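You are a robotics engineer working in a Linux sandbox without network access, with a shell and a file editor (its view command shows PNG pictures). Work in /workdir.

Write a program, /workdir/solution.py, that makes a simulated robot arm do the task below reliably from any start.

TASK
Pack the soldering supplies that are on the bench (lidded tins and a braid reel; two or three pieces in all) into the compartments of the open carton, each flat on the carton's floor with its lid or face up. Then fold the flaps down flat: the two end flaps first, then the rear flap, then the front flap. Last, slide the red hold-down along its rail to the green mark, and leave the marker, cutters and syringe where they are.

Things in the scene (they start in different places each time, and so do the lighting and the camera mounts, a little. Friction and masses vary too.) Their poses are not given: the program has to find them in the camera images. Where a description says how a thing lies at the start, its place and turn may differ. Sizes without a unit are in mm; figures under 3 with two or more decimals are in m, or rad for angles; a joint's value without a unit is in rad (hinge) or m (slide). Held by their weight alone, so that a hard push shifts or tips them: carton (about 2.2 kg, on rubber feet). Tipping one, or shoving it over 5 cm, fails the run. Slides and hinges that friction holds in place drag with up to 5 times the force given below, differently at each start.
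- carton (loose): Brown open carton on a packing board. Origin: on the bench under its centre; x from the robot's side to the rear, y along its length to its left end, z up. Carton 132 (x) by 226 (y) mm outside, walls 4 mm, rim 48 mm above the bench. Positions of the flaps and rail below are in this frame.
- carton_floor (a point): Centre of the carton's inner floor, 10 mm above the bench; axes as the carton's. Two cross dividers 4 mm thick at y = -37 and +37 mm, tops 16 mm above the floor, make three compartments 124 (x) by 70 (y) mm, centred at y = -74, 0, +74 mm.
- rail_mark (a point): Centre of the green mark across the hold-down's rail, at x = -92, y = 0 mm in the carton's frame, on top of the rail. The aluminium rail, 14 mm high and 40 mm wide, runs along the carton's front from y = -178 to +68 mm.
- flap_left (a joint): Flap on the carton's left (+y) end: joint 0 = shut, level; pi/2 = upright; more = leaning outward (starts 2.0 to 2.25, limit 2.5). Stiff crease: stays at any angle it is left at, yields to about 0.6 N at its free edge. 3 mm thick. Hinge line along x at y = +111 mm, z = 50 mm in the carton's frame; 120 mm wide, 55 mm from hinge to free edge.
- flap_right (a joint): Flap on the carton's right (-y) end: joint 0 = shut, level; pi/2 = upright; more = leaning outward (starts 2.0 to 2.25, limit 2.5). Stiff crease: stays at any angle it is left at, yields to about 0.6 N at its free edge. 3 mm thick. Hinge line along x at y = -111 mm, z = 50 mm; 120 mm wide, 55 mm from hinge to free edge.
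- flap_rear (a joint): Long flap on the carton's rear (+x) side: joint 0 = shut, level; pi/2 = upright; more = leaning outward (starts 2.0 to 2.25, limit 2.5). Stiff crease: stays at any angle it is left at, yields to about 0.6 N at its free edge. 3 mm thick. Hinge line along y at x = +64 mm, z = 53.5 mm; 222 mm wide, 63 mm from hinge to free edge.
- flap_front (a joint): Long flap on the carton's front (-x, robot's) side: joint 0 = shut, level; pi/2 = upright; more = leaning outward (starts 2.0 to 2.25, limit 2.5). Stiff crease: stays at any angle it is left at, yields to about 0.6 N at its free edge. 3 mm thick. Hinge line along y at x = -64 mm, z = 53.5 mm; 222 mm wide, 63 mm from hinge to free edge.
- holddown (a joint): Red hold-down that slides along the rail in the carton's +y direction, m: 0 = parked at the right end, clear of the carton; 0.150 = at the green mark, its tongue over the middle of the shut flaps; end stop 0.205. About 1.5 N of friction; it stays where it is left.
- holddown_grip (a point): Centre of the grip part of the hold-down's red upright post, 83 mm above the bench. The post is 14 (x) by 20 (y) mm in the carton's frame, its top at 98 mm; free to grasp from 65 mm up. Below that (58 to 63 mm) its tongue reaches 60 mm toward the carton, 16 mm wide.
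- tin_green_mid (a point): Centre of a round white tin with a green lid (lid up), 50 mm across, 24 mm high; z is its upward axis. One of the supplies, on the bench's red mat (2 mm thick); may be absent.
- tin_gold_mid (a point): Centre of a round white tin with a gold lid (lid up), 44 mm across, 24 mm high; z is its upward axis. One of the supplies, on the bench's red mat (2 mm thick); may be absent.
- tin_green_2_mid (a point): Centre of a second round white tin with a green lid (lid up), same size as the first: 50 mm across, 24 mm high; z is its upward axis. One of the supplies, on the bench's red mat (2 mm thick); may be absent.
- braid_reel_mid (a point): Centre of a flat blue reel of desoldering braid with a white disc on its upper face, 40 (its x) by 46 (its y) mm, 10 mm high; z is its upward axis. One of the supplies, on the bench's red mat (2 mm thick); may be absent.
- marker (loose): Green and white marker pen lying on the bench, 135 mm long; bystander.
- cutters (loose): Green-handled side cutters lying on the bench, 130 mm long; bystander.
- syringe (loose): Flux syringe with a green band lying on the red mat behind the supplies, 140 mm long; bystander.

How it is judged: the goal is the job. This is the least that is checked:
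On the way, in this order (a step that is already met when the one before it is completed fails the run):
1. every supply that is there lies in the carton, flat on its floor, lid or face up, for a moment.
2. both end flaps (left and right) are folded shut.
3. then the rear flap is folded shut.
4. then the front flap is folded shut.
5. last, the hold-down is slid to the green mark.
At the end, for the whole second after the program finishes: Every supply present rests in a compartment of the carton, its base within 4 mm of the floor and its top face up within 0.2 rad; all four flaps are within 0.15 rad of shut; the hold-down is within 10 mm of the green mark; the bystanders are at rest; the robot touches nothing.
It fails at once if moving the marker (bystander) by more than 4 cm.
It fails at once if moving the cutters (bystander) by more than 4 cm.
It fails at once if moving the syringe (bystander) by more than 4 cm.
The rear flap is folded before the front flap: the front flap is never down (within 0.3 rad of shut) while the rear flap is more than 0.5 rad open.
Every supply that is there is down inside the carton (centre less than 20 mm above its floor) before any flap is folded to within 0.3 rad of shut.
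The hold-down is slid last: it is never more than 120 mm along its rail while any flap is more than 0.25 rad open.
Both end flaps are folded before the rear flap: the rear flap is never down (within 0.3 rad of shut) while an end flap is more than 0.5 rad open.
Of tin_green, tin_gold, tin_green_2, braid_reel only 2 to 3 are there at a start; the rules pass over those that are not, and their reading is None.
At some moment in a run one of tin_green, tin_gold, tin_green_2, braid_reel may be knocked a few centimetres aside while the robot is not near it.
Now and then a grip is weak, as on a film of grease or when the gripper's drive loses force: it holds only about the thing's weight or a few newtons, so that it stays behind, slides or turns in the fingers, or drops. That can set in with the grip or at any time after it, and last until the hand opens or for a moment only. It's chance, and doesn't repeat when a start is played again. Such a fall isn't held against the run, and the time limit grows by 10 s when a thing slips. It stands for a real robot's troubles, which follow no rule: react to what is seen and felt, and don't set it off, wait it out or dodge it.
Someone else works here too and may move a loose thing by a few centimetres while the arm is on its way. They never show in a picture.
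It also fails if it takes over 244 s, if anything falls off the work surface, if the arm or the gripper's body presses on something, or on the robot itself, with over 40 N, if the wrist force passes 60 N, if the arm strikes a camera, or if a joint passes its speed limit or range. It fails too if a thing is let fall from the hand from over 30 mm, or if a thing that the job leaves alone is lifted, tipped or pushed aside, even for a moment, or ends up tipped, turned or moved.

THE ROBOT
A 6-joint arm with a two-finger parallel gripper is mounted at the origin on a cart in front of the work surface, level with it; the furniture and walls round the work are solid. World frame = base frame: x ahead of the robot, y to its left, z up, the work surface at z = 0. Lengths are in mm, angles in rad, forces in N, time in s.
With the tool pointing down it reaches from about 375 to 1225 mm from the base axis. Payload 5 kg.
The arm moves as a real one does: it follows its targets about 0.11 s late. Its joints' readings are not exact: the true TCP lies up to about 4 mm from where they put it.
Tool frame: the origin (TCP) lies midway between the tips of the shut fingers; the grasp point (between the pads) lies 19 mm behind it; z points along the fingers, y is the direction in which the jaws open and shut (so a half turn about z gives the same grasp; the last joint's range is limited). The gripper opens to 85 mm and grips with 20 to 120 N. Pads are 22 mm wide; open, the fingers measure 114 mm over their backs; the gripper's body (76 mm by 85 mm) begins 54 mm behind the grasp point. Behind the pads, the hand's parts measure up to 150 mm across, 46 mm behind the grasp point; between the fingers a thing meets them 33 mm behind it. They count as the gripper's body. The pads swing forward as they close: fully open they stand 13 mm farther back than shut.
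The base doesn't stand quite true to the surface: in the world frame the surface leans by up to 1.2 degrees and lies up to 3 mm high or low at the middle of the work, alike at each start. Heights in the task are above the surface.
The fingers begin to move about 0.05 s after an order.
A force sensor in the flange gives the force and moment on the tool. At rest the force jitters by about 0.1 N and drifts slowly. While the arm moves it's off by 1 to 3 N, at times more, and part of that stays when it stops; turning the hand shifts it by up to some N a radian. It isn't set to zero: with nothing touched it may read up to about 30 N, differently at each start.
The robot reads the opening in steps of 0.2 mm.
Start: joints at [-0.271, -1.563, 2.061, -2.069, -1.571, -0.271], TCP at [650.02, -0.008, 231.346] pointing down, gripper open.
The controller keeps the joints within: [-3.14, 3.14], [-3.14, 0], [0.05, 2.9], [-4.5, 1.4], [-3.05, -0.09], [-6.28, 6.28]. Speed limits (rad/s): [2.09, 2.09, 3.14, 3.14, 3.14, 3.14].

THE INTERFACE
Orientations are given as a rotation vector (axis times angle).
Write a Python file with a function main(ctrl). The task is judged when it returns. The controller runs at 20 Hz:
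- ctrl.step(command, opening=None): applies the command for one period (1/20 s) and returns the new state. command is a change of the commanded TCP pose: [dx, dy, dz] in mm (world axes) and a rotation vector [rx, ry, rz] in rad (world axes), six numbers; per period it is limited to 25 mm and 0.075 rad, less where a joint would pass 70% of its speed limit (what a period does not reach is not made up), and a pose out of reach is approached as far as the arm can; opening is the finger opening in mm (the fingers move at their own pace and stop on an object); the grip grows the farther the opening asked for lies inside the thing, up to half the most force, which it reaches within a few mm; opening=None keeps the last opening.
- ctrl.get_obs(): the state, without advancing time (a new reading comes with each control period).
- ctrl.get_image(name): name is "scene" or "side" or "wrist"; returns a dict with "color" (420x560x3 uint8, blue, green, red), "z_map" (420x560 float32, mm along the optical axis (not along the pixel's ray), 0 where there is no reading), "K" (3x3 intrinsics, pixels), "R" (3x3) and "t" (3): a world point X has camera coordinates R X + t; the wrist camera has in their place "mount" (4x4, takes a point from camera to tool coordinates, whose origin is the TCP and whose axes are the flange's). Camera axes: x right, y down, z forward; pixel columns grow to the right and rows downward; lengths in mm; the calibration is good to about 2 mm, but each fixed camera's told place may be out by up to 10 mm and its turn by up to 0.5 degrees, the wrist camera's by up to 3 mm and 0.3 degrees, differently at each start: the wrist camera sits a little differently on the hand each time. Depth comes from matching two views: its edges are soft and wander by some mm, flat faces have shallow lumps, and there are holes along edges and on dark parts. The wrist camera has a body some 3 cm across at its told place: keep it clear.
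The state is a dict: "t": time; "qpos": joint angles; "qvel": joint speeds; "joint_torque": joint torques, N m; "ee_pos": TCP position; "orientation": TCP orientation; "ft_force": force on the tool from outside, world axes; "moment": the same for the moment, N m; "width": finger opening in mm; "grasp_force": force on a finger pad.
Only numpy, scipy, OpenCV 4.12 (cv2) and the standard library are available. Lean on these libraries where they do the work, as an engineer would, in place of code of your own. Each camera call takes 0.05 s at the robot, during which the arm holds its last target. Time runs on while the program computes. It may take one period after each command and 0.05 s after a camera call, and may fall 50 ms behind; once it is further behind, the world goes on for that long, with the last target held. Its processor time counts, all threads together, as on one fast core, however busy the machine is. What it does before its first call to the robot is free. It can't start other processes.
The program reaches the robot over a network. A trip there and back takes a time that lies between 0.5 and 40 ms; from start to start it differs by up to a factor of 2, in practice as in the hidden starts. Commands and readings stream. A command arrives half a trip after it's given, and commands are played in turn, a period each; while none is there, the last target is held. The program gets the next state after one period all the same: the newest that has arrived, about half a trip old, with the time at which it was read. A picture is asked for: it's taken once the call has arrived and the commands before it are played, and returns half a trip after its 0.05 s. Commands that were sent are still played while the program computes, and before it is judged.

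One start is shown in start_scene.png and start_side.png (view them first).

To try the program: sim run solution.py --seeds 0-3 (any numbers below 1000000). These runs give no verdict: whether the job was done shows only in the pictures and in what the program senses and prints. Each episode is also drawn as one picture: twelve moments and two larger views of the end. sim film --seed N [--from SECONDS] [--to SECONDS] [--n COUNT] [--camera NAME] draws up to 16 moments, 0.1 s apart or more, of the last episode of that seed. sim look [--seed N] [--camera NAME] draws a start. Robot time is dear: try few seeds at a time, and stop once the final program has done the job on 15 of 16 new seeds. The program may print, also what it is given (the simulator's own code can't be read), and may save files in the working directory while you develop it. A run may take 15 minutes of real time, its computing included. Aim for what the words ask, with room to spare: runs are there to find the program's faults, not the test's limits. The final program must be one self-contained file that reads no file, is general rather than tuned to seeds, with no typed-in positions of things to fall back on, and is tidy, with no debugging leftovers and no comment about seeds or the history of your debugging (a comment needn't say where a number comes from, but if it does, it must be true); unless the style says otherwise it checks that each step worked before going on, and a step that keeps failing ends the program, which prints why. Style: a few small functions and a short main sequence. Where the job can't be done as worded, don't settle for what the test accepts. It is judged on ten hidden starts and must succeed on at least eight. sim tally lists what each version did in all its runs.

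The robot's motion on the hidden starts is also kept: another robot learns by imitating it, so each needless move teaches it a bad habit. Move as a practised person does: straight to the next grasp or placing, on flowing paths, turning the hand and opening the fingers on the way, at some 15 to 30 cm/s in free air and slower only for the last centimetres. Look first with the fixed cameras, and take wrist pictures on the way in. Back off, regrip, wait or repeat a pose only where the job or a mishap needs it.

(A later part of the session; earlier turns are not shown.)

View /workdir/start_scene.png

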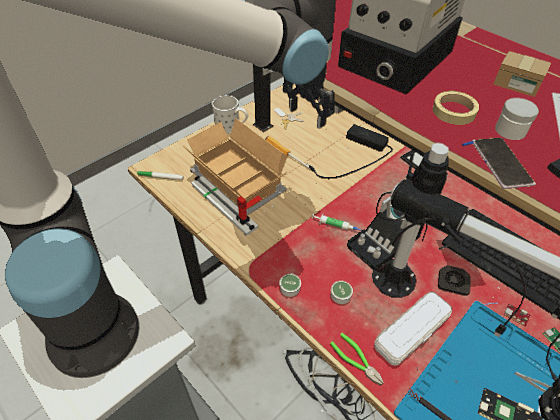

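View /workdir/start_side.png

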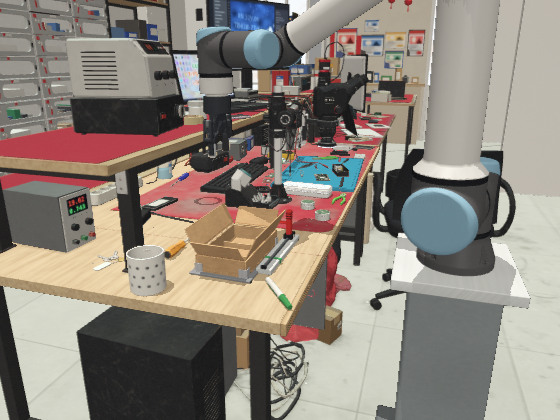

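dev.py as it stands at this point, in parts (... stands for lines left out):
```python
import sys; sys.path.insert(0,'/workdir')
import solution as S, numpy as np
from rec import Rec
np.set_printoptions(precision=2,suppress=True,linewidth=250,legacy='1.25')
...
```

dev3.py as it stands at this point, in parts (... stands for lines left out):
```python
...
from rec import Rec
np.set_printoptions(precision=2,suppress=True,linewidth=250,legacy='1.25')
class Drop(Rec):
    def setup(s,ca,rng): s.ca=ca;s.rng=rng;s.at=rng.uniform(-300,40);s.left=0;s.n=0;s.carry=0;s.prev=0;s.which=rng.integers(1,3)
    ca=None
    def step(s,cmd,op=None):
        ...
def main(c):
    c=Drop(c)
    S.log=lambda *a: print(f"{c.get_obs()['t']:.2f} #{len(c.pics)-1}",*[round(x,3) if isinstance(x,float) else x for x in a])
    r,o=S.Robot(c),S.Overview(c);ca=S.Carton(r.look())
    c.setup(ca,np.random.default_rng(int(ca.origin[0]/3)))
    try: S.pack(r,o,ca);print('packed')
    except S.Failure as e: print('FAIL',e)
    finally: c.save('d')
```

```bash
cd /workdir; cat > work.py <<'E'
"""Pack the soldering supplies into the carton, fold its flaps and slide the hold-down over them.

Lengths are in mm, angles in rad. Planning is done in the bench frame: the world frame levelled
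to the work surface. A hand pose is (x, y, z, yaw, lean): yaw is the heading of the hand's camera
side, and lean tilts the hand toward that side.
"""
from collections import deque, namedtuple
from itertools import product

import cv2
import numpy as np
from scipy import ndimage
from scipy.cluster.hierarchy import fclusterdata
from scipy.optimize import least_squares
from scipy.spatial.transform import Rotation

cv2.setNumThreads(1)
UP = np.array([0.0, 0.0, 1.0])

# The carton, in its own frame. The flaps are listed in folding order.
Flap = namedtuple("Flap", "hinge inward length width")
FLAPS = {
    "right": Flap(np.array([0, -111, 50.0]), np.array([0, 1.0, 0]), 55, 120),
    "left": Flap(np.array([0, 111, 50.0]), np.array([0, -1.0, 0]), 55, 120),
    "rear": Flap(np.array([64, 0, 53.5]), np.array([-1.0, 0, 0]), 63, 222),
    "front": Flap(np.array([-64, 0, 53.5]), np.array([1.0, 0, 0]), 63, 222),
}
FLAP_THICKNESS = 3.0
FLOOR, DIVIDER_TOP = 10.0, 26.0
COMPARTMENTS = (74.0, 0.0, -74.0)
RAIL_X, RAIL_TOP = -92.0, 14.0
POST_PARKED_Y, POST_TOP, POST_WIDTH = -150.0, 98.0, 20.0

# The supplies: size, width of the coloured top face, and the fingertips' height over the base.
Kind = namedtuple("Kind", "width height face grip")
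KINDS = {"green": Kind(50, 24, 40, 6), "gold": Kind(44, 24, 33, 6), "blue": Kind(46, 10, 43, 2.5)}
REEL = "blue"
Supply = namedtuple("Supply", "colour centre up yaw")
Grasp = namedtuple("Grasp", "pose width room")

# Hue range, saturation range and least brightness.
COLOURS = {
    "green": (34, 90, 28, 255, 30), "gold": (20, 32, 120, 255, 40), "blue": (104, 130, 60, 255, 30),
    "brown": (8, 26, 50, 255, 25), "red": (172, 6, 150, 255, 30), "pale": (0, 180, 0, 60, 55),
}

# The hand and its motion.
PAD_HALF = 11.0
SLACK = 16.0                              # extra opening on the way to a grasp
JAWS_ACROSS, JAWS_ALONG = np.pi / 2, np.pi    # yaws in the carton's frame
PERIOD = 0.05
FAST, BRISK, NEAR, CREEP = 260.0, 180.0, 130.0, 7.0    # mm/s
TURN_RATES = np.array([1.3, 0.8])         # rad/s in yaw and lean
CLEAR = 128.0                             # fingertip height that passes over the open flaps
TURN_OVER = (0.9, -1.15)                  # leans for gripping and releasing an upside-down supply
BUMP, WEAK = 35.0, 20.0                   # N: an unplanned contact, a failing grip
WORK_RADIUS = 750.0
TRIES = 4


def log(*a): pass  # DEV


class Failure(Exception):
    """The job cannot be completed."""


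class Mishap(Exception):
    """Something went wrong that another try at the same step may put right."""


class Lost(Exception):
    """A supply is not where it should be and has to be looked for."""


# ---------------------------------------------------------------- geometry

def turn(yaw):
    return Rotation.from_rotvec(yaw * UP).as_matrix()


def hand_axes(pose):
    """The tool's axes, as columns."""
    return Rotation.from_euler("ZYX", [pose[3], pose[4], np.pi]).as_matrix()


def shifted(pose, offset):
    return np.r_[pose[:3] + offset, pose[3:]]


def backed_off(pose, distance):
    """The pose drawn back along the fingers."""
    return shifted(pose, -distance * hand_axes(pose)[:, 2])


def raised(pose, height=CLEAR):
    return shifted(pose, max(0, height - pose[2]) * UP)


def pad_retreat(opening):
    """How far the fingertips stand behind the TCP at this opening."""
    return 57.2 - np.sqrt(57.5 ** 2 - (opening / 2 - 5.7) ** 2)


def flap_direction(flap, angle):
    return flap.inward * np.cos(angle) + UP * np.sin(angle)


def centre_height(colour, upness):
    """Height of a supply's centre over its lowest point, given the cosine of its tilt."""
    kind = KINDS[colour]
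    return (kind.height * abs(upness) + kind.width * np.sqrt(max(0, 1 - upness ** 2))) / 2


def cylinder_distance(points, centre, axis, width, height):
    along = (points - centre) @ axis
    across = np.linalg.norm(points - centre - np.outer(along, axis), axis=1)
    return np.maximum(across - width / 2, np.abs(along) - height / 2)


def on_supply(points, supply):
    kind = KINDS[supply.colour]
    width = kind.width + 14 * (supply.colour == REEL)    # the reel has corners
    return cylinder_distance(points, supply.centre, supply.up, width, kind.height) < 4


# ---------------------------------------------------------------- seeing

class View:
    """A colour and depth picture as 3-D points, given the camera's axes and place."""

    def __init__(self, image, axes, eye):
        K, depth = image["K"], image["z_map"]
        v, u = np.indices(depth.shape, np.float32)
        self.rays = cv2.transform(cv2.merge([u, v, np.ones_like(u)]), axes @ np.linalg.inv(K))
        self.eye = eye
        self.points = self.rays * depth[..., None] + eye.astype(np.float32)
        self.valid = depth > 0
        self.hsv = cv2.cvtColor(cv2.GaussianBlur(image["color"], (3, 3), 0), cv2.COLOR_BGR2HSV)

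    def mask(self, colour):
        low, high, least, most, brightness = COLOURS[colour]
        h, s, v = cv2.split(self.hsv)
        hue = (h >= low) & (h <= high) if low < high else (h >= low) | (h <= high)
        return hue & (s >= least) & (s <= most) & (v >= brightness)

    def surface(self, colour=None, stride=5):
        """Thinned points and their normals, without the smear along depth edges."""
        p = self.points[::stride, ::stride]
        keep = ndimage.binary_erosion(self.valid[::stride, ::stride])
        normals = np.cross(np.gradient(p, axis=0), np.gradient(p, axis=1))
        normals /= np.linalg.norm(normals, axis=2, keepdims=True) + 1e-9
        sight = self.eye - p
        keep &= np.sum(normals * sight, axis=2) > 0.25 * np.linalg.norm(sight, axis=2)
        if colour:
            keep &= self.mask(colour)[::stride, ::stride]
        return p[keep], normals[keep]

    def on_plane(self, pixels, point, normal=UP):
        """Where the rays of some pixels meet a plane."""
        rays = self.rays[pixels]
        return self.eye + rays * ((point - self.eye) @ normal / (rays @ normal))[:, None]


class WristView(View):
    """A wrist picture, with the tool's axes and place when it was taken."""

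    def __init__(self, image, tool, tcp, mount_error=0.0):
        mount = image["mount"]
        super().__init__(image, tool @ mount[:3, :3], tcp + tool @ (mount[:3, 3] - mount_error))
        self.tool, self.tcp = tool, tcp

    def surroundings(self, colour=None, stride=5):
        """Surface points that are not on the hand."""
        points = self.surface(colour, stride)[0]
        q = (points - self.tcp) @ self.tool
        return points[(q[:, 2] > 8) | (np.abs(q[:, 0]) > 45) | (np.abs(q[:, 1]) > 85)]


def mount_error(image, opening):
    """How far the wrist camera misplaces the hand's own finger pads, in tool coordinates."""
    view = WristView(image, np.eye(3), np.zeros(3))
    tip = -pad_retreat(opening)
    p = view.points[view.valid]
    p = p[(p[:, 2] > tip - 32) & (p[:, 2] < tip - 10) & (np.abs(p[:, 0]) < 25)]
    inner = p[(np.abs(p[:, 0]) < 6) & (np.abs(np.abs(p[:, 1]) - opening / 2) < 6), 1]
    dy = (np.median(inner[inner < 0]) + np.median(inner[inner > 0])) / 2
    side = np.median(p[np.abs(np.abs(p[:, 1] - dy) - opening / 2 - 4) < 2, 0])
    # A pad's side is a grey strip that starts, against the black finger, 42 mm behind the tip.
    along = np.arange(-50, -20, 0.1)
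    across = np.outer([-1, 1], opening / 2 + np.arange(1.5, 5)).reshape(-1, 1)
    strip = np.stack(np.broadcast_arrays(side, dy + across, tip + along), axis=-1)
    pixels = (strip - view.eye) @ image["mount"][:3, :3] @ image["K"].T
    pixels = (pixels[..., :2] / pixels[..., 2:]).astype(np.float32)
    grey = cv2.remap(image["color"].astype(np.float32), pixels, None, cv2.INTER_LINEAR).mean(axis=(0, 2))
    start = along[np.argmax(grey > 0.75 * grey[:30].mean() + 0.25 * grey[-100:].mean())]
    return np.array([side - PAD_HALF, dy, start + 42])


def bench_frame(points):
    """Axes and origin of the work surface, from points many of which lie on it."""
    points = points[np.abs(points[:, 2]) < 30]
    terms = np.c_[points[:, :2], np.ones(len(points))]
    counts, edges = np.histogram(points[:, 2], 15)
    plane = np.array([0, 0, edges[np.argmax(counts)] + 2])
    for gate in (6, 5, 4, 3, 3, 2):
        near = np.abs(terms @ plane - points[:, 2]) < gate
        plane = np.linalg.lstsq(terms[near], points[near, 2], rcond=None)[0]
    return Rotation.from_rotvec([plane[1], -plane[0], 0]).as_matrix(), plane[2] * UP


def blobs(mask):
    """The pixels of each patch of a mask, joined across lettering and filled."""
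    joined = cv2.morphologyEx(mask.astype(np.uint8), cv2.MORPH_CLOSE, np.ones((5, 5), np.uint8))
    contours, nesting = cv2.findContours(joined, cv2.RETR_CCOMP, cv2.CHAIN_APPROX_SIMPLE)
    for index, contour in enumerate(contours):
        if nesting[0, index, 3] < 0 and 40 < cv2.contourArea(contour) < 20000:
            left, top, width, height = cv2.boundingRect(contour)
            patch = np.zeros((height, width), np.uint8)
            cv2.fillConvexPoly(patch, cv2.convexHull(contour) - (left, top), 1)
            rows, cols = np.nonzero(patch)
            yield rows + top, cols + left


def face_plane(points, eye):
    """A point on the plane through most of the points, and its normal toward the eye."""
    near = np.ones(len(points), bool)
    for _ in range(3):
        point = points[near].mean(axis=0)
        normal = np.linalg.eigh(np.cov(points[near].T))[1][:, 0]
        gap = np.abs((points - point) @ normal)
        near = gap <= np.percentile(gap, 65)
    return point, normal * np.sign(normal @ (eye - point))


def find_supplies(view):
    """Supplies that show a coloured face. Only a wrist picture tells how they are tilted."""
    close, found = isinstance(view, WristView), []
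    for colour, kind in KINDS.items():
        mask = view.mask(colour)
        if close and colour != REEL:
            mask &= view.points[..., 2] > FLOOR + 6    # brightly lit wood and cardboard look like gold
        for pixels in blobs(mask):
            points = view.points[pixels][view.valid[pixels]].astype(float)
            if len(points) < 30:
                continue
            point, normal = face_plane(points, view.eye) if close else (np.median(points, axis=0), UP)
            if normal @ (view.eye - point) < 0.45 * np.linalg.norm(view.eye - point):
                continue
            axes = Rotation.align_vectors([normal], [UP])[0].as_matrix()
            face = ((view.on_plane(pixels, point, normal) - point) @ axes)[:, :2]
            middle, sides, degrees = cv2.minAreaRect(face.astype(np.float32))
            if not 0.7 * kind.face < min(sides) <= max(sides) < min(1.35 * kind.face, 1.4 * min(sides)):
                continue
            up, disc = normal, ~mask[pixels]
            if colour == REEL and disc.mean() > 0.1:
                middle = np.median(face[disc], axis=0)
            elif colour == REEL and close:
                up = -normal
            found.append(Supply(colour, point + axes @ [*middle, -kind.height / 2], up, np.radians(degrees)))
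    return found


def fit_tin(points, eye):
    """Colour, centre and axis of the tin that fits the points best, and the share it explains."""
    def misfit(x, kind):
        return cylinder_distance(points, x[:3], x[3:] / np.linalg.norm(x[3:]), kind.width, kind.height)

    middle = points.mean(axis=0)
    behind = middle + 12 * (middle - eye) / np.linalg.norm(middle - eye)
    starts = [UP] + [turn(yaw)[0] for yaw in np.arange(4) * np.pi / 4]
    fits = [(least_squares(misfit, np.r_[behind, 20 * axis], loss="soft_l1", args=(KINDS[colour],), max_nfev=20), colour)
            for colour, axis in product(("green", "gold"), starts)]
    fit, colour = min(fits, key=lambda pair: pair[0].cost)
    return colour, fit.x[:3], fit.x[3:] / np.linalg.norm(fit.x[3:]), np.mean(np.abs(fit.fun) < 1.5)


def find_all_supplies(view):
    """The supplies in a wrist picture, with the tins that lie on their side or upside down."""
    found = find_supplies(view)
    points = view.surroundings("pale", stride=4).astype(float)
    points = points[(points[:, 2] > 18) & (points[:, 2] < 110)]
    for supply in found:
        points = points[~on_supply(points, supply)]
    labels = fclusterdata(points, 7, "distance") if len(points) > 1 else []
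    for label in set(labels):
        patch = points[labels == label]
        if len(patch) < 40 or not 32 < np.ptp(patch, axis=0).max() < 64:
            continue
        colour, centre, axis, share = fit_tin(patch, view.eye)
        log("tin fit", colour, centre, axis, share, len(patch))
        if share < 0.8 or centre[2] < centre_height(colour, axis[2]) - 4:
            continue
        axis *= np.sign(axis @ (view.eye - centre))
        cap = centre + axis * KINDS[colour].height / 2
        lid = view.on_plane(view.mask(colour), cap, axis)
        shows_lid = np.count_nonzero(np.linalg.norm(lid - cap, axis=1) < 15) > 30
        found.append(Supply(colour, centre, axis if shows_lid else -axis, 0.0))
    return found


def find_post_and_mark(view, carton):
    """The middle of the top of the hold-down's post, and of the green mark."""
    points, normals = view.surface("red", stride=2)
    top = points[(np.abs(points[:, 2] - carton.origin[2] - POST_TOP) < 4) & (normals[:, 2] > 0.8)]
    green = view.on_plane(view.mask("green"), carton.origin + RAIL_TOP * UP)
    mark = green[(np.abs(carton.local(green)[:, :2] - [RAIL_X, 0]) < 60).all(axis=1)]
    if len(top) < 8 or len(mark) < 30:
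        raise Mishap("the hold-down or its mark is not in sight")
    return np.median(top, axis=0), np.median(mark, axis=0)


class Overview:
    """The fixed camera over the bench, levelled to the work surface."""

    def __init__(self, ctrl, hand):
        self.ctrl = ctrl
        self.axes, self.origin = np.eye(3), np.zeros(3)
        p = self.look().surface(stride=3)[0]
        self.axes, self.origin = bench_frame(p[np.linalg.norm(p[:, :2], axis=1) < WORK_RADIUS])
        p = (p - self.origin) @ self.axes
        p = p[(p[:, 0] > 300) & (p[:, 2] < 430) & (np.linalg.norm(p[:, :2] - hand[:2], axis=1) > 130)]
        self.fixtures = p[p[:, 2] > 45]

    def look(self):
        image = self.ctrl.get_image("scene")
        return View(image, self.axes.T @ image["R"].T, (-image["R"].T @ image["t"] - self.origin) @ self.axes)

    def supplies(self, carton):
        """The supplies that lie face up on the bench, outside the carton."""
        return [s for s in find_supplies(self.look())
                if np.linalg.norm(s.centre[:2]) < WORK_RADIUS and -11 < s.centre[2] - KINDS[s.colour].height / 2 < 20
                and (np.abs(carton.local(s.centre)[:2]) > [70, 115]).any()]


class Carton:
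    """The carton's pose and flap angles, kept up to date by fitting its faces to wrist pictures."""

    def __init__(self, view):
        points, normals = view.surface("brown")
        floor = points[(np.abs(points[:, 2] - FLOOR) < 2.5) & (normals[:, 2] > 0.95)]
        if len(floor) < 50:
            raise Failure("the carton is not in sight")
        self.origin = np.median(floor, axis=0) - FLOOR * UP
        self.yaw = 0.0
        self.angles = dict.fromkeys(FLAPS, 2.12)
        self.track(view)
        self.track(view)

    def local(self, points):
        return (points - self.origin) @ turn(self.yaw)

    def bench(self, points):
        return np.asarray(points) @ turn(self.yaw).T + self.origin

    def pose(self, point, yaw, lean=0.0):
        """A hand pose given in the carton's frame."""
        return np.r_[self.bench(point), self.yaw + yaw, lean]

    def faces(self):
        """Flaps, floor and walls as slabs: centres, axes (the last is the normal), half sizes."""
        slabs = []
        for name, flap in FLAPS.items():
            radial = flap_direction(flap, self.angles[name])
            axes = [radial, np.cross(flap.inward, UP), flap_direction(flap, self.angles[name] + np.pi / 2)]
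            half = [flap.length / 2, flap.width / 2, FLAP_THICKNESS / 2]
            slabs.append((flap.hinge + radial * flap.length / 2, axes, half))
        x, y, z = np.eye(3)
        slabs.append((FLOOR * z, [x, y, z], [62, 109, 0]))
        for sign in (-1, 1):
            slabs.append(([sign * 64, 0, 29], [y, z, x], [109, 19, 2]))
            slabs.append(([0, sign * 111, 29], [x, z, y], [62, 19, 2]))
        return [np.array(column, float) for column in zip(*slabs)]

    def fit(self, points, normals, eye, gates):
        """Point-to-plane fit that leaves unseen values alone; returns how many points it explains."""
        for gate in gates:
            q = self.local(points)
            centres, axes, half = self.faces()
            facing = np.sign(np.sum((self.local(eye) - centres) * axes[:, 2], axis=1))
            outward = axes[:, 2] * facing[:, None]
            offset = np.tensordot(q, axes, (1, 2)) - np.einsum("fj,fij->fi", centres, axes)
            gap = offset[..., 2] * facing - half[:, 2]
            beyond = np.maximum(np.abs(offset[..., :2]) - half[:, :2] + 4, 0)
            distance = np.sqrt(gap ** 2 + beyond[..., 0] ** 2 + beyond[..., 1] ** 2)
            agree = normals @ turn(self.yaw) @ outward.T
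            index, face = np.arange(len(q)), np.argmin(distance + 300 * (1 - agree), axis=1)
            good = (distance[index, face] < gate) & (agree[index, face] > 0.93)
            index, face = index[good], face[good]
            radius = offset[index, face, 0] + half[face, 0]
            swing = (face[:, None] == np.arange(len(FLAPS))) * (radius * facing[face])[:, None]
            swing *= (gate < 10) & (np.count_nonzero(np.abs(swing) > 25, axis=0) > 12)
            jacobian = np.c_[outward[face], np.cross(q[index], outward[face])[:, 2], swing]
            damping = np.diag([2, 2, 2, 150, 20, 20, 20, 20.0]) ** 2
            step = np.linalg.solve(jacobian.T @ jacobian + damping, jacobian.T @ gap[index, face])
            self.origin = self.bench(step[:3])
            self.yaw = self.yaw + step[3]
            self.angles = {name: self.angles[name] + change for name, change in zip(FLAPS, step[4:])}
        return np.count_nonzero(np.abs(gap[index, face]) < 2)

    def track(self, view):
        """Update from a picture; a far shift is believed only if it explains clearly more points."""
        points, normals = view.surface("brown", stride=6)
        q = self.local(points)
        on_divider = (q[:, 2] > FLOOR + 4) & (q[:, 2] < DIVIDER_TOP + 3)
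        near = (np.abs(q - 65 * UP) < [160, 200, 60]).all(axis=1) & ~on_divider
        seen = points[near], normals[near], view.eye
        start = self.origin, self.yaw, self.angles
        stayed = self.fit(*seen, gates=(9, 6, 5))
        result = self.origin, self.yaw, self.angles
        self.origin, self.yaw, self.angles = start
        moved = self.fit(*seen, gates=(50, 35, 20, 9, 6, 5))
        if moved < 1.02 * stayed + 15:
            self.origin, self.yaw, self.angles = result
        self.dbg = (int(near.sum()), stayed, moved)  # DEV
        if max(stayed, moved) < 40:
            raise Mishap("the carton is not where it was")

    def measure_flap(self, view, name):
        """One flap's angle, whatever it was thought to be."""
        flap = FLAPS[name]
        points, normals = view.surface("brown", stride=3)
        q, normals = self.local(points) - flap.hinge, normals @ turn(self.yaw)
        inward, height, along = q @ flap.inward, q[:, 2], q @ np.cross(flap.inward, UP)
        radius, angle = np.hypot(inward, height), np.arctan2(height, inward)
        radial = (inward * (normals @ flap.inward) + height * normals[:, 2]) / radius
        on = (np.abs(along) < 45) & (radius > 15) & (radius < flap.length - 8) & (angle > -0.15) & (np.abs(radial) < 0.35)
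        if np.count_nonzero(on) < 30:
            raise Mishap(f"the {name} flap is not in sight")
        self.angles[name] = np.median(angle[on] - FLAP_THICKNESS / 2 / radius[on])
        return self.angles[name]

    def compartment(self, supply):
        """The y of the compartment in which a supply lies flat and face up on the floor, or None."""
        x, y, z = self.local(supply.centre)
        flat = supply.up[2] > np.cos(0.15) and abs(z - KINDS[supply.colour].height / 2 - FLOOR) < 3
        if flat and abs(x) < 62 and abs(y) < 109:
            return min(COMPARTMENTS, key=lambda centre: abs(centre - y))
        return None

    def edges(self):
        """Points on the rim, flap edges, dividers and hold-down, for the hand to keep clear of."""
        lines = [([-62, y, DIVIDER_TOP], [62, y, DIVIDER_TOP]) for y in (-37, 37)]
        lines += [([x, POST_PARKED_Y, RAIL_TOP], [x, POST_PARKED_Y, POST_TOP]) for x in (RAIL_X - 7, RAIL_X + 7)]
        for (name, flap), share in product(FLAPS.items(), (0, 1)):
            middle = flap.hinge + share * flap.length * flap_direction(flap, self.angles[name])
            half = np.cross(flap.inward, UP) * flap.width / 2
            lines.append((middle - half, middle + half))
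        return self.bench(np.vstack([np.linspace(a, b, 25) for a, b in lines]))

    def gap(self, point):
        """Level distance from a point to the carton with its open flaps and its hold-down."""
        return np.linalg.norm(np.maximum(np.abs(self.local(point)[:2]) - [105, 160], 0))


# ---------------------------------------------------------------- moving

class Robot:
    """Leads the hand along waypoints; a moving average rounds the corners and eases the speed.

    The hand trails `goal` by a moment, so one move flows into the next.
    """

    SMOOTHING = np.hanning(10)[1:-1] / np.hanning(10).sum()

    def __init__(self, ctrl):
        self.ctrl = ctrl
        self.state = ctrl.get_obs()
        self.mount_error = mount_error(ctrl.get_image("wrist"), self.state["width"])
        self.axes, self.origin = np.eye(3), np.zeros(3)
        self.axes, self.origin = bench_frame(self.look().surface("brown")[0])
        self.rest_force = self.state["ft_force"].copy()
        self.opening = None
        self.held_width = None     # set while a supply is in the fingers
        self.grip_faded = False
        self.resync()
        self.hold(self.pose())

    def pose(self):
        axes = self.axes.T @ Rotation.from_rotvec(self.state["orientation"]).as_matrix()
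        yaw, lean, _ = Rotation.from_matrix(axes).as_euler("ZYX")
        position = (self.state["ee_pos"] - self.origin) @ self.axes
        return np.r_[position, (yaw + np.pi / 2) % (2 * np.pi) - np.pi / 2, lean]

    def force(self):
        """The force on the hand, less the sensor's slowly changing offset."""
        return self.state["ft_force"] - self.rest_force

    def look(self):
        """A wrist picture, placed by where the hand was one period before it came back."""
        before = self.ctrl.get_obs()
        image = self.ctrl.get_image("wrist")
        self.state = after = self.ctrl.get_obs()
        share = 1 - PERIOD / max(after["t"] - before["t"], PERIOD)
        start, end = (Rotation.from_rotvec(state["orientation"]) for state in (before, after))
        tool = self.axes.T @ (start * (start.inv() * end) ** share).as_matrix()
        tcp = (before["ee_pos"] + share * (after["ee_pos"] - before["ee_pos"]) - self.origin) @ self.axes
        return WristView(image, tool, tcp, self.mount_error)

    def resync(self):
        """Take the controller's target to be where the resting hand is."""
        self.sent = self.state["ee_pos"], Rotation.from_rotvec(self.state["orientation"])

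    def hold(self, pose):
        """Give up the rest of the path and stay at a pose."""
        self.goal = self.commanded = pose
        self.recent = deque([pose] * len(self.SMOOTHING), len(self.SMOOTHING))

    def step(self):
        """Command one period; returns the step in position."""
        self.recent.append(self.goal)
        self.commanded = self.SMOOTHING @ np.array(self.recent)
        shift = self.axes @ self.commanded[:3] + self.origin - self.sent[0]
        twist = (Rotation.from_matrix(self.axes @ hand_axes(self.commanded)) * self.sent[1].inv()).as_rotvec()
        scale = max(1, np.linalg.norm(shift) / 16, np.linalg.norm(twist) / 0.074)
        shift, twist = shift / scale, twist / scale
        self.state = self.ctrl.step(np.r_[shift, twist], self.opening)
        self.sent = self.sent[0] + shift, Rotation.from_rotvec(twist) * self.sent[1]
        self.rest_force += np.clip(0.08 * self.force(), -0.3, 0.3)
        return shift

    def advance(self, until=None):
        """One period, alert to bumps and to the grip; stops the hand and says so if `until()`."""
        shift = self.step()
        if until and until():
            self.hold(self.pose())
            return True
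        if np.linalg.norm(self.force()) > BUMP and self.force() @ shift < 0:
            self.hold(self.pose())
            raise Mishap("the hand bumped into something")
        if self.held_width and self.state["width"] < self.held_width - 3:
            self.hold(self.commanded)
            self.opening, self.held_width = self.held_width + SLACK, None
            raise Lost("the supply slipped out of the fingers")
        self.grip_faded |= self.state["grasp_force"] < WEAK
        return False

    def move(self, path, speed, until=None):
        path = np.vstack([self.goal, path])
        change = np.abs(np.diff(path, axis=0))
        durations = np.maximum(np.linalg.norm(change[:, :3], axis=1) / speed, np.linalg.norm(change[:, 3:] / TURN_RATES, axis=1))
        times = np.r_[0, np.cumsum(durations)]
        for time in np.linspace(0, times[-1], int(np.ceil(times[-1] / PERIOD)) + 1)[1:]:
            self.goal = np.array([np.interp(time, times, column) for column in path.T])
            if self.advance(until):
                return True
        return False

    def settle(self, within, until=None):
        """Let the hand catch up with its last waypoint."""
        for _ in range(20):
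            if np.linalg.norm((self.pose() - self.goal) * [1, 1, 1, 50, 50]) < within:
                return False
            if self.advance(until):
                return True
        self.resync()
        raise Mishap("the hand does not reach its target")

    def set_fingers(self, opening):
        """Move the fingers until they are at the opening or press on something."""
        self.opening = opening
        for count in range(20):
            width = self.state["width"]
            self.step()
            if abs(self.state["width"] - opening) < 2 or (count > 2 and abs(self.state["width"] - width) < 0.5):
                break

    def let_go(self):
        width, self.held_width = self.held_width, None
        self.set_fingers(width + 8)

    def back_away(self):
        """Rise clear of everything."""
        if self.goal[2] < CLEAR:
            self.move([raised(backed_off(self.goal, min(40, CLEAR - self.goal[2])))], BRISK)


def retry(robot, what, step, *arguments):
    for _ in range(TRIES):
        try:
            return step(robot, *arguments)
        except Mishap as mishap:
            print(f"{what}: {mishap}")
            robot.back_away()
    raise Failure(f"{what} keeps failing")


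# ---------------------------------------------------------------- picking

def clearance(pose, opening, obstacles):
    """Least distance from the obstacles to the hand as it comes in along its fingers to the pose."""
    q = (obstacles - pose[:3]) @ hand_axes(pose)
    tips = pad_retreat(opening)
    middle, half_x, half_y, start, rounding = np.array([
        [0, PAD_HALF, opening / 2 + 8, tips, 0],         # pads
        [0, 13, opening / 2 + 14, tips + 7, 0],          # fingers
        [0, 19, opening / 2 + 33, tips + 38, 0],         # knuckles
        [0, 20, 25, 90, 18],                             # body
        [82, 0, 5, 142, 22],                             # camera
        [0, 0, 0, 230, 62],                              # wrist
    ]).T
    outside = np.stack([np.abs(q[:, :1] - middle) - half_x, np.abs(q[:, 1:2]) - half_y, q[:, 2:] + start])
    distance = np.linalg.norm(np.maximum(outside, 0), axis=0) + np.minimum(outside.max(axis=0), 0)
    return np.min(distance - rounding, initial=100)


def grasp_options(supply, usual_yaw):
    """Ways to grip a supply, as (effort, pose, width): across it, or by its faces if it is on edge."""
    kind, upness = KINDS[supply.colour], supply.up[2]
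    base = supply.centre[2] - centre_height(supply.colour, upness)
    quarter_turns = np.pi / 2 * np.arange(-4, 5)
    if supply.colour == REEL:
        yaws = supply.yaw + quarter_turns
    else:
        yaws = np.r_[usual_yaw + 0.25 * np.arange(-10, 11), np.arctan2(supply.up[1], supply.up[0]) + quarter_turns]
    leans = {0.0: 0, 0.15: 4, 0.3: 8} if upness > -0.8 else {TURN_OVER[0]: 0, 0.0: 30, 0.3: 35}
    for yaw, lean in product(yaws[(yaws > 0.3) & (yaws < 3.6)], leans):
        askew = abs(supply.up @ [-np.sin(yaw), np.cos(yaw), 0])
        if askew < 0.25:
            width, effort, rises = kind.width, 20 * askew, (0, 4, 8) if kind.height * abs(upness) > 15 else (0,)
        elif askew > 0.9:
            width, effort, rises = kind.height, 25, (6, 12, 18)
        else:
            continue
        tips = max(supply.centre[2] - 6, base + kind.grip + PAD_HALF * np.sin(lean))
        for rise in rises:
            pose = backed_off(np.r_[supply.centre[:2], tips + rise, yaw, lean], -pad_retreat(width))
            if not lean or np.linalg.norm(backed_off(pose, 290)[:2]) > 400:    # the wrist stays within reach
                yield effort + leans[lean] + 6 * abs(yaw - usual_yaw) + 2 * rise, pose, width


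def plan_grasp(supply, obstacles, usual_yaw):
    """The most ordinary grasp that leaves room round the hand."""
    base = supply.centre[2] - centre_height(supply.colour, supply.up[2])
    near = np.linalg.norm(obstacles[:, :2] - supply.centre[:2], axis=1) < (200 if supply.up[2] > -0.8 else 350)
    obstacles = obstacles[near & (obstacles[:, 2] > base + 7) & ~on_supply(obstacles, supply)]
    best, least = None, np.inf
    for effort, pose, width in sorted(grasp_options(supply, usual_yaw), key=lambda option: option[0]):
        if effort >= least:
            break
        room = clearance(pose, width + SLACK, obstacles)
        cost = effort + 4 * max(0, 6 - room) + 10 * max(0, -room)
        if cost < least:
            best, least = Grasp(pose, width, room), cost
    if best is None:
        raise Failure(f"the {supply.colour} supply cannot be gripped as it lies")
    return best


def gateway(carton, pose):
    """The waypoint at which a path between the carton and a pose on the bench is above the flaps."""
    above = raised(backed_off(pose, 85))
    heading = (carton.origin - above[:3]) * [1, 1, 0]
    return shifted(above, np.clip(carton.gap(above[:3]) - 75, 0, 110) * heading / (np.linalg.norm(heading) + 1))


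def approach(robot, carton, supply, obstacles):
    """Come in over a supply; returns it and its grasp as the wrist pictures correct them."""
    obstacles = np.vstack([obstacles, carton.edges()])
    grasp = plan_grasp(supply, obstacles, carton.yaw + JAWS_ACROSS)
    robot.opening = grasp.width + SLACK
    gate, hover = gateway(carton, grasp.pose), backed_off(grasp.pose, 85)
    if np.linalg.norm((robot.goal - hover)[:2]) < np.linalg.norm((gate - hover)[:2]) or grasp.pose[4] > 0.5:
        gate = raised(hover) if np.abs(robot.goal - hover)[3:].max() > 0.3 else robot.goal
    robot.move([gate, hover], FAST)
    for count in range(TRIES + 1):
        view = robot.look()
        seen = find_supplies(view) if supply.up[2] > 0.9 else find_all_supplies(view)
        seen = [s for s in seen if np.linalg.norm(s.centre - supply.centre) < 70 and carton.compartment(s) is None
                and (s.colour == REEL) == (supply.colour == REEL)]
        if not seen:
            robot.settle(within=5)
            continue
        supply, before = min(seen, key=lambda s: np.linalg.norm(s.centre - supply.centre)), grasp.pose
        grasp = plan_grasp(supply, np.vstack([view.surroundings(stride=7), obstacles]), before[3])
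        robot.opening = grasp.width + np.clip(SLACK + 2 * grasp.room - 4, 8, SLACK)
        log("pick", supply, grasp, view.tcp)
        change = np.linalg.norm((grasp.pose - before) * [1, 1, 1, 40, 40])
        if count and change < 5:
            return supply, grasp
        if change > 45:
            robot.move([backed_off(grasp.pose, 85)], NEAR)
        robot.move([backed_off(grasp.pose, 40)], NEAR)
    raise Lost(f"the {supply.colour} supply is not where it was seen")


def in_tool_frame(supply, tcp, axes):
    return supply._replace(centre=(supply.centre - tcp) @ axes, up=supply.up @ axes)


def pick(robot, carton, supply, obstacles):
    """Grip a supply; returns it in the tool's frame."""
    supply, grasp = approach(robot, carton, supply, obstacles)
    if grasp.room < -8:
        raise Failure(f"there is no room to grip the {supply.colour} supply")
    robot.move([backed_off(grasp.pose, 8)], NEAR if grasp.room > 3 else 40)
    robot.move([grasp.pose], 50 if grasp.room > 3 else 20)
    robot.settle(within=2.5)
    robot.set_fingers(max(0, grasp.width - 18))
    log("grip", robot.state["width"], robot.state["grasp_force"], robot.force())
    if robot.state["width"] < max(4, grasp.width - 10):
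        robot.set_fingers(grasp.width + SLACK)
        raise Lost("the fingers closed on nothing")
    robot.held_width = robot.state["width"]
    return in_tool_frame(supply, grasp.pose[:3], hand_axes(grasp.pose))


def lift(robot, toward):
    """Raise the held supply to a waypoint; a grip that fails at lift-off is given up at once."""
    start = robot.goal

    def fails_early():
        return robot.state["grasp_force"] < WEAK and robot.pose()[2] < start[2] + 8

    if robot.move([shifted(backed_off(start, 15), 20 * UP)], BRISK, fails_early) or robot.move([toward], FAST, fails_early):
        robot.let_go()
        raise Lost("the grip is too weak to lift the supply")


# ---------------------------------------------------------------- packing

def levelling_lean(held, least, most):
    """The lean within limits that brings the held supply nearest to face up, and the tilt left."""
    lean = np.clip(np.arctan2(-held.up[0], -held.up[2]), least, most)
    return lean, np.arccos(np.clip(hand_axes([0, 0, 0, 0, lean])[2] @ held.up, -1, 1))


def set_down_pose(held, pose):
    """The hand pose that stands the held supply on the point of `pose`."""
    axes = hand_axes(pose)
    return shifted(pose, centre_height(held.colour, axes[2] @ held.up) * UP - axes @ held.centre)


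def place(robot, carton, held, slot):
    """Bring the held supply down to a compartment's floor, watching the carton and the grip."""
    lean = levelling_lean(held, -0.15, 0.3)[0]

    def over_floor(height):
        return set_down_pose(held, carton.pose([0, slot, FLOOR + height], JAWS_ACROSS, lean))

    def has_slid():
        return robot.grip_faded and robot.state["grasp_force"] > WEAK

    robot.move([over_floor(CLEAR - FLOOR)], FAST)
    for count in range(TRIES):
        view, robot.grip_faded = robot.look(), False
        carton.track(view)
        for seen in find_supplies(view):
            if np.linalg.norm(seen.centre - view.tcp) < 35:
                held = in_tool_frame(seen, view.tcp, view.tool)
        correction = np.linalg.norm((over_floor(0) - robot.goal)[:2])
        log("place", carton.origin, carton.yaw, np.array(list(carton.angles.values())), carton.dbg, held.centre, held.up, correction, view.tcp)
        if count and correction < 4:
            break
        if correction > 8:
            robot.move([raised(over_floor(50), robot.goal[2])], NEAR)
        robot.move([over_floor(50)], BRISK)
    else:
        raise Mishap("the carton does not stand still")
    if robot.move([over_floor(10)], NEAR, has_slid) or robot.move([over_floor(2.5)], 50, has_slid) or robot.settle(1.5, has_slid):
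        raise Mishap("the supply may have slid in the fingers")
    log("down", robot.force())


def leave_compartment(robot, carton, slot):
    """Rise out of the carton, checking on the way that the supply lies as it should."""
    robot.move([raised(robot.goal, 45)], BRISK)
    robot.move([raised(robot.goal, 105)], FAST)
    view = robot.look()
    carton.track(view)
    log("left", [(carton.local(s.centre), s.up) for s in find_supplies(view)], carton.origin)
    if slot not in map(carton.compartment, find_supplies(view)):
        raise Lost("the supply is not seen lying flat in its compartment")
    robot.move([raised(robot.goal)], FAST)


def turning_place(area, obstacles):
    """A point near the middle of the supplies' area where the hand has room to lean both ways."""
    def merit(point):
        poses = [np.r_[point + 15 * UP, np.pi / 2, lean] for lean in (*TURN_OVER, -0.6, 0)]
        room = min(clearance(pose, 85, obstacles) for pose in poses)
        return min(room, 25) - 0.05 * np.linalg.norm(point - area)

    obstacles = obstacles[np.linalg.norm(obstacles - area, axis=1) < 550]
    points = [area + [x, y, 0] for x, y in product(range(-40, 41, 20), range(-120, 121, 30))]
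    return max((point for point in points if point[0] > 410), key=merit)


def turn_over(robot, held, point):
    """Put the held supply down on the bench, turned as far toward face up as the hand can."""
    lean, tilt = levelling_lean(held, *TURN_OVER[::-1])
    if tilt > 1.9 or abs(held.up[1]) > 0.7:    # no use from this grip: set it down for a better one
        lean = levelling_lean(held._replace(up=-held.up), -0.3, 0.3)[0] if tilt > 1.9 else 0.0
    pose = set_down_pose(held, np.r_[point + 6 * UP, np.pi / 2, lean])
    log("turn", held, lean, tilt, pose)
    robot.move([np.r_[raised(pose)[:4], np.clip(lean, -0.3, 0.3)], raised(pose, 90)], FAST)
    robot.move([shifted(pose, 8 * UP)], NEAR)
    robot.move([pose], 30)
    robot.settle(within=1)
    robot.let_go()


def search(robot, overview, carton, wanted):
    """Find the supplies again; returns the loose ones and the compartments of the packed ones."""
    robot.back_away()
    robot.opening = max(robot.opening, 62)
    here = np.r_[robot.goal[:4], np.clip(robot.goal[4], 0, 0.3)]
    found = []
    for lookout in (here, carton.pose([0, -30, 180], JAWS_ACROSS), carton.pose([-90, -330, 180], JAWS_ACROSS)):
        robot.move([lookout], FAST)
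        robot.settle(within=2)
        for supply in find_all_supplies(robot.look()) + overview.supplies(carton):
            if all(np.linalg.norm(supply.centre - other.centre) > 30 for other in found):
                found.append(supply)
        log("search", found)
        if len(found) >= wanted:
            break
    loose = [supply for supply in found if carton.compartment(supply) is None]
    if not loose and len(found) < wanted:
        raise Failure(f"only {len(found)} of the {wanted} supplies can be found")
    return loose, [slot for slot in map(carton.compartment, found) if slot is not None]


def rim_points(supplies):
    ring = 25 * np.array([turn(angle)[0] for angle in np.arange(0, 6, 0.5)]) + 10 * UP
    return np.reshape([supply.centre + ring for supply in supplies], (-1, 3))


def pack(robot, overview, carton):
    """Fill the compartments from the far end, taking the nearest supply first."""
    loose, packed = overview.supplies(carton), []
    if not loose:
        raise Failure("no supplies are in sight")
    wanted, area = max(len(loose), 2), np.mean([supply.centre for supply in loose], axis=0) * [1, 1, 0]
    for _ in range(wanted + 3 * TRIES):
        try:
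            if not loose:
                raise Lost("a supply is missing")
            supply = min(loose, key=lambda s: (s.up[2] > 0.9, carton.gap(s.centre)))
            obstacles = np.vstack([overview.fixtures, rim_points([s for s in loose if s is not supply])])
            held = retry(robot, "picking up", pick, carton, supply, obstacles)
            if levelling_lean(held, -0.15, 0.3)[1] < 0.4:
                slot = [y for y in COMPARTMENTS if y not in packed][-max(len(loose), wanted - len(packed)):][0]
                lift(robot, gateway(carton, robot.goal))
                retry(robot, "setting down", place, carton, held, slot)
                robot.let_go()
                loose = overview.supplies(carton)
                leave_compartment(robot, carton, slot)
                packed.append(slot)
            else:
                point = turning_place(area, np.vstack([obstacles, carton.edges()]))
                lift(robot, raised(robot.goal, CLEAR + 30 if carton.gap(supply.centre) < 60 else 90))
                retry(robot, "turning over", turn_over, held, point)
                loose, packed = search(robot, overview, carton, wanted)
        except Lost as loss:
            print(f"{loss}; looking for the supplies again")
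            loose, packed = search(robot, overview, carton, wanted)
        if not loose and len(packed) >= wanted:
            return
    raise Failure("packing keeps failing")


# ---------------------------------------------------------------- closing

def fold_path(carton, name):
    """Poses that take the shut fingers' flat side round a flap's hinge, behind its free edge.

    The rear flap stands under the shelf, so there the hand starts leaning toward the robot.
    """
    flap, overlap, path = FLAPS[name], 12, []
    yaw = JAWS_ACROSS if name in ("left", "right") else JAWS_ALONG
    for angle in np.linspace(carton.angles[name] + 0.22, 0.1, 14):
        lean = 0.45 * np.clip((angle - 0.4) / 1.6, 0, 1) if name == "rear" else 0.0
        finger = np.pi / 2 - lean
        edge = flap.length * flap_direction(flap, angle) + FLAP_THICKNESS / 2 * flap_direction(flap, angle + np.pi / 2)
        corner = flap.hinge + edge - overlap * flap_direction(flap, min(angle, finger))
        path.append(carton.pose(corner + PAD_HALF * flap_direction(flap, finger + np.pi / 2), yaw, lean))
    path[0] = shifted(path[0], turn(carton.yaw) @ (2 * UP - 3 * flap.inward))    # room to come down behind it
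    return path


def fold(robot, carton, name):
    """Sweep a flap shut, press it home and check it on the way up."""
    def pressing():
        return robot.force()[2] > 5

    flap = FLAPS[name]
    robot.opening = 0
    entry = raised(fold_path(carton, name)[0])
    inside = np.r_[carton.bench(flap.hinge + 25 * flap.inward)[:2], CLEAR, (robot.goal[3:] + entry[3:]) / 2]
    robot.move([inside, entry] if robot.goal[2] < CLEAR - 1 else [entry], FAST)
    carton.track(robot.look())
    log("fold", name, carton.origin, carton.yaw, np.array(list(carton.angles.values())), carton.dbg)
    path = fold_path(carton, name)
    robot.move([raised(path[0])] + path, NEAR)
    flat = np.r_[path[-1][:2], carton.origin[2] + flap.hinge[2] + FLAP_THICKNESS / 2, path[-1][3:]]
    robot.move([backed_off(flat, 2.5)], 30)
    robot.move([backed_off(flat, -4)], CREEP, until=pressing)
    log("pressed", robot.pose()[2] - flat[2], robot.force())
    carton.angles[name] = 0.0
    robot.move([raised(robot.goal, 100)], BRISK)
    view = robot.look()
    carton.track(view)
    angle = carton.measure_flap(view, name)
    log("angle", name, angle, carton.origin, carton.yaw, carton.dbg)
    if angle > 0.07:
        raise Mishap(f"it still stands at {angle:.2f} rad")


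def slide(robot, carton):
    """Hold the post lightly and slide it to the mark.

    The hand sinks a little on the way: the pads' drag then presses the carton onto the bench,
    which keeps a stiff rail from taking the carton along.
    """
    robot.opening = POST_WIDTH + SLACK
    if robot.goal[2] < CLEAR - 1:
        robot.move([carton.pose([-60, -70, CLEAR], JAWS_ALONG), carton.pose([RAIL_X, POST_PARKED_Y, CLEAR], JAWS_ALONG)], FAST)
    post, mark = find_post_and_mark(robot.look(), carton)
    log("rail", carton.local(post), carton.local(mark))
    grasp, along = np.r_[post - 18 * UP, carton.yaw + JAWS_ALONG, 0], turn(carton.yaw)[:, 1]
    robot.move([raised(grasp), grasp], NEAR)
    robot.settle(within=4)
    robot.set_fingers(POST_WIDTH - 0.3)
    try:
        for _ in range(3):
            distance = (mark - post) @ along
            distance += 2.5 * np.sign(distance)    # the fingers give a little
            robot.move([shifted(robot.goal, -UP), shifted(robot.goal, distance * along - 3 * UP)], 150)
            robot.settle(within=3)
            post, mark = find_post_and_mark(robot.look(), carton)
            log("rail", carton.local(post), carton.local(mark), robot.state["grasp_force"])
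            if abs((mark - post) @ along) < 4.5:
                break
        else:
            raise Mishap("it does not come to the mark")
    finally:
        robot.set_fingers(POST_WIDTH + SLACK)
    robot.move([raised(robot.goal)], BRISK)
    robot.settle(within=1)


def main(ctrl):
    try:
        robot = Robot(ctrl)
        overview, carton = Overview(ctrl, robot.goal), Carton(robot.look())
        pack(robot, overview, carton)
        for name in FLAPS:
            retry(robot, f"folding the {name} flap", fold, carton, name)
        retry(robot, "sliding the hold-down", slide, carton)
        print("done")
    except (Failure, Mishap) as failure:
        print(f"stopped: {failure}")
E
sed -i 's/import solution as S/import work as S/' dev.py dev3.py; sed -i 's/r,o=S.Robot(c),S.Overview(c);/r=S.Robot(c);o=S.Overview(c,r.goal);/; s/s.left=5;/s.left=3;/; s/except S.Failure as e/except (S.Failure,S.Mishap) as e/; s/rng.uniform(-300,40)/rng.uniform(-260,-60)/' dev3.py
cat > t9.py <<'E'
import pickle,glob,numpy as np,work as S,time,sys
np.set_printoptions(precision=2,suppress=True,linewidth=250,legacy='1.25')
S.log=print
def replay(f):
    log,pics=pickle.load(open(f,'rb'))
    class F:
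        p=pics[0];flip=0
        def get_obs(s): s.flip^=1;return s.p[2] if s.flip else s.p[3]
        def get_image(s,n): return s.p[1] if s.p[0]==n else [p for p in pics if p[0]==n][0][1]
    c=F();r=S.Robot(c);ca=S.Carton(r.look())
    def view(i): c.p=pics[i];c.flip=0;return r.look()
    return c,r,ca,view,pics
if __name__=='__main__':
  for f,idx in(('data/d_77623324836.pkl',(8,10,12)),('data/d_90497153394.pkl',(14,16,18)),('data/d_121964991561.pkl',(8,10,12))):
    c,r,ca,view,pics=replay(f)
    for i in idx:
        v=view(i);t=time.time();L=S.find_all_supplies(v);print(f,i,round(time.time()-t,2))
        for s in L:
            t=time.time();g=S.plan_grasp(s,np.vstack([v.surroundings(stride=7),ca.edges()]),ca.yaw+1.57)
            print('    ',s.colour,ca.local(s.centre),s.up,g,round(time.time()-t,2))
E
python3 t9.py
```

```text
tin fit gold [566.39 193.49  37.28] [-0.93 -0.35 -0.07] 0.9880952380952381 84
data/d_77623324836.pkl 8 0.07
     gold [-21.46  77.47  36.91] [-0.93 -0.35 -0.07] Grasp(pose=array([566.39, 193.49,  43.23,   1.64,   0.  ]), width=24, room=5.847670492816369) 0.01
tin fit green [564.7  192.07  33.58] [0.94 0.34 0.05] 0.972972972972973 74
data/d_77623324836.pkl 10 0.07
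     green [-23.24  76.16  33.21] [-0.94 -0.34 -0.05] Grasp(pose=array([564.7 , 192.07,  45.54,   1.64,   0.  ]), width=24, room=5.255488407988438) 0.01
tin fit green [ 694.41 -253.28   83.61] [-0.9   0.44  0.04] 0.39285714285714285 140
tin fit green [ 622.93 -255.58   34.63] [ 0.56 -0.11 -0.82] 0.42045454545454547 88
data/d_77623324836.pkl 12 0.13
     gold [-216.87 -350.77   14.31] [-0.01  0.01  1.  ] Grasp(pose=array([ 400.74, -247.12,    6.62,    1.64,    0.  ]), width=44, room=84.73998719723063) 0.01
tin fit gold [562.84  66.73  33.46] [-0.03 -0.48  0.88] 0.9753086419753086 162
data/d_90497153394.pkl 14 0.08
     green [-0.77  0.76 22.27] [ 0.01 -0.01  1.  ] Grasp(pose=array([579.45, 115.79,  13.62,   0.76,   0.  ]), width=50, room=0.788332518506552) 0.03
     gold [-14.43 -49.2   33.08] [ 0.03  0.48 -0.88] Grasp(pose=array([562.52,  66.21,  29.49,   1.01,   0.3 ]), width=44, room=5.360061777693104) 0.02
tin fit gold [563.85  66.72  33.46] [-0.03 -0.49  0.87] 0.9595959595959596 99
data/d_90497153394.pkl 16 0.08
     green [-0.11  0.5  22.4 ] [-0.   -0.01  1.  ] Grasp(pose=array([580.09, 115.48,  17.74,   1.01,   0.  ]), width=50, room=3.3232947420638626) 0.03
     gold [-13.43 -49.14  33.08] [ 0.03  0.49 -0.87] Grasp(pose=array([563.52,  66.21,  29.49,   1.01,   0.3 ]), width=44, room=5.155826202135765) 0.01
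tin fit gold [484.23 -34.92  11.47] [ 0.01 -0.22  0.97] 0.4523809523809524 42
tin fit green [ 691.77 -254.98   84.12] [ 0.93 -0.38  0.04] 0.3028571428571429 175
data/d_90497153394.pkl 18 0.12
tin fit gold [539.29 156.    30.98] [ 0.97 -0.24  0.06] 0.9710144927536232 69
data/d_121964991561.pkl 8 0.06
     gold [-38.67   8.14  30.59] [-0.97  0.24 -0.06] Grasp(pose=array([539.29, 156.  ,  22.93,   2.9 ,   0.  ]), width=44, room=1.6173447638233474) 0.01
data/d_121964991561.pkl 10 0.01
tin fit green [ 692.23 -254.38   83.9 ] [ 0.85 -0.52 -0.12] 0.30357142857142855 168
data/d_121964991561.pkl 12 0.07
     green [ -49.61 -425.67   12.34] [-0.01 -0.02  1.  ] Grasp(pose=array([ 515.  , -277.27,    3.7 ,    1.54,    0.  ]), width=50, room=33.985463418746235) 0.01
```

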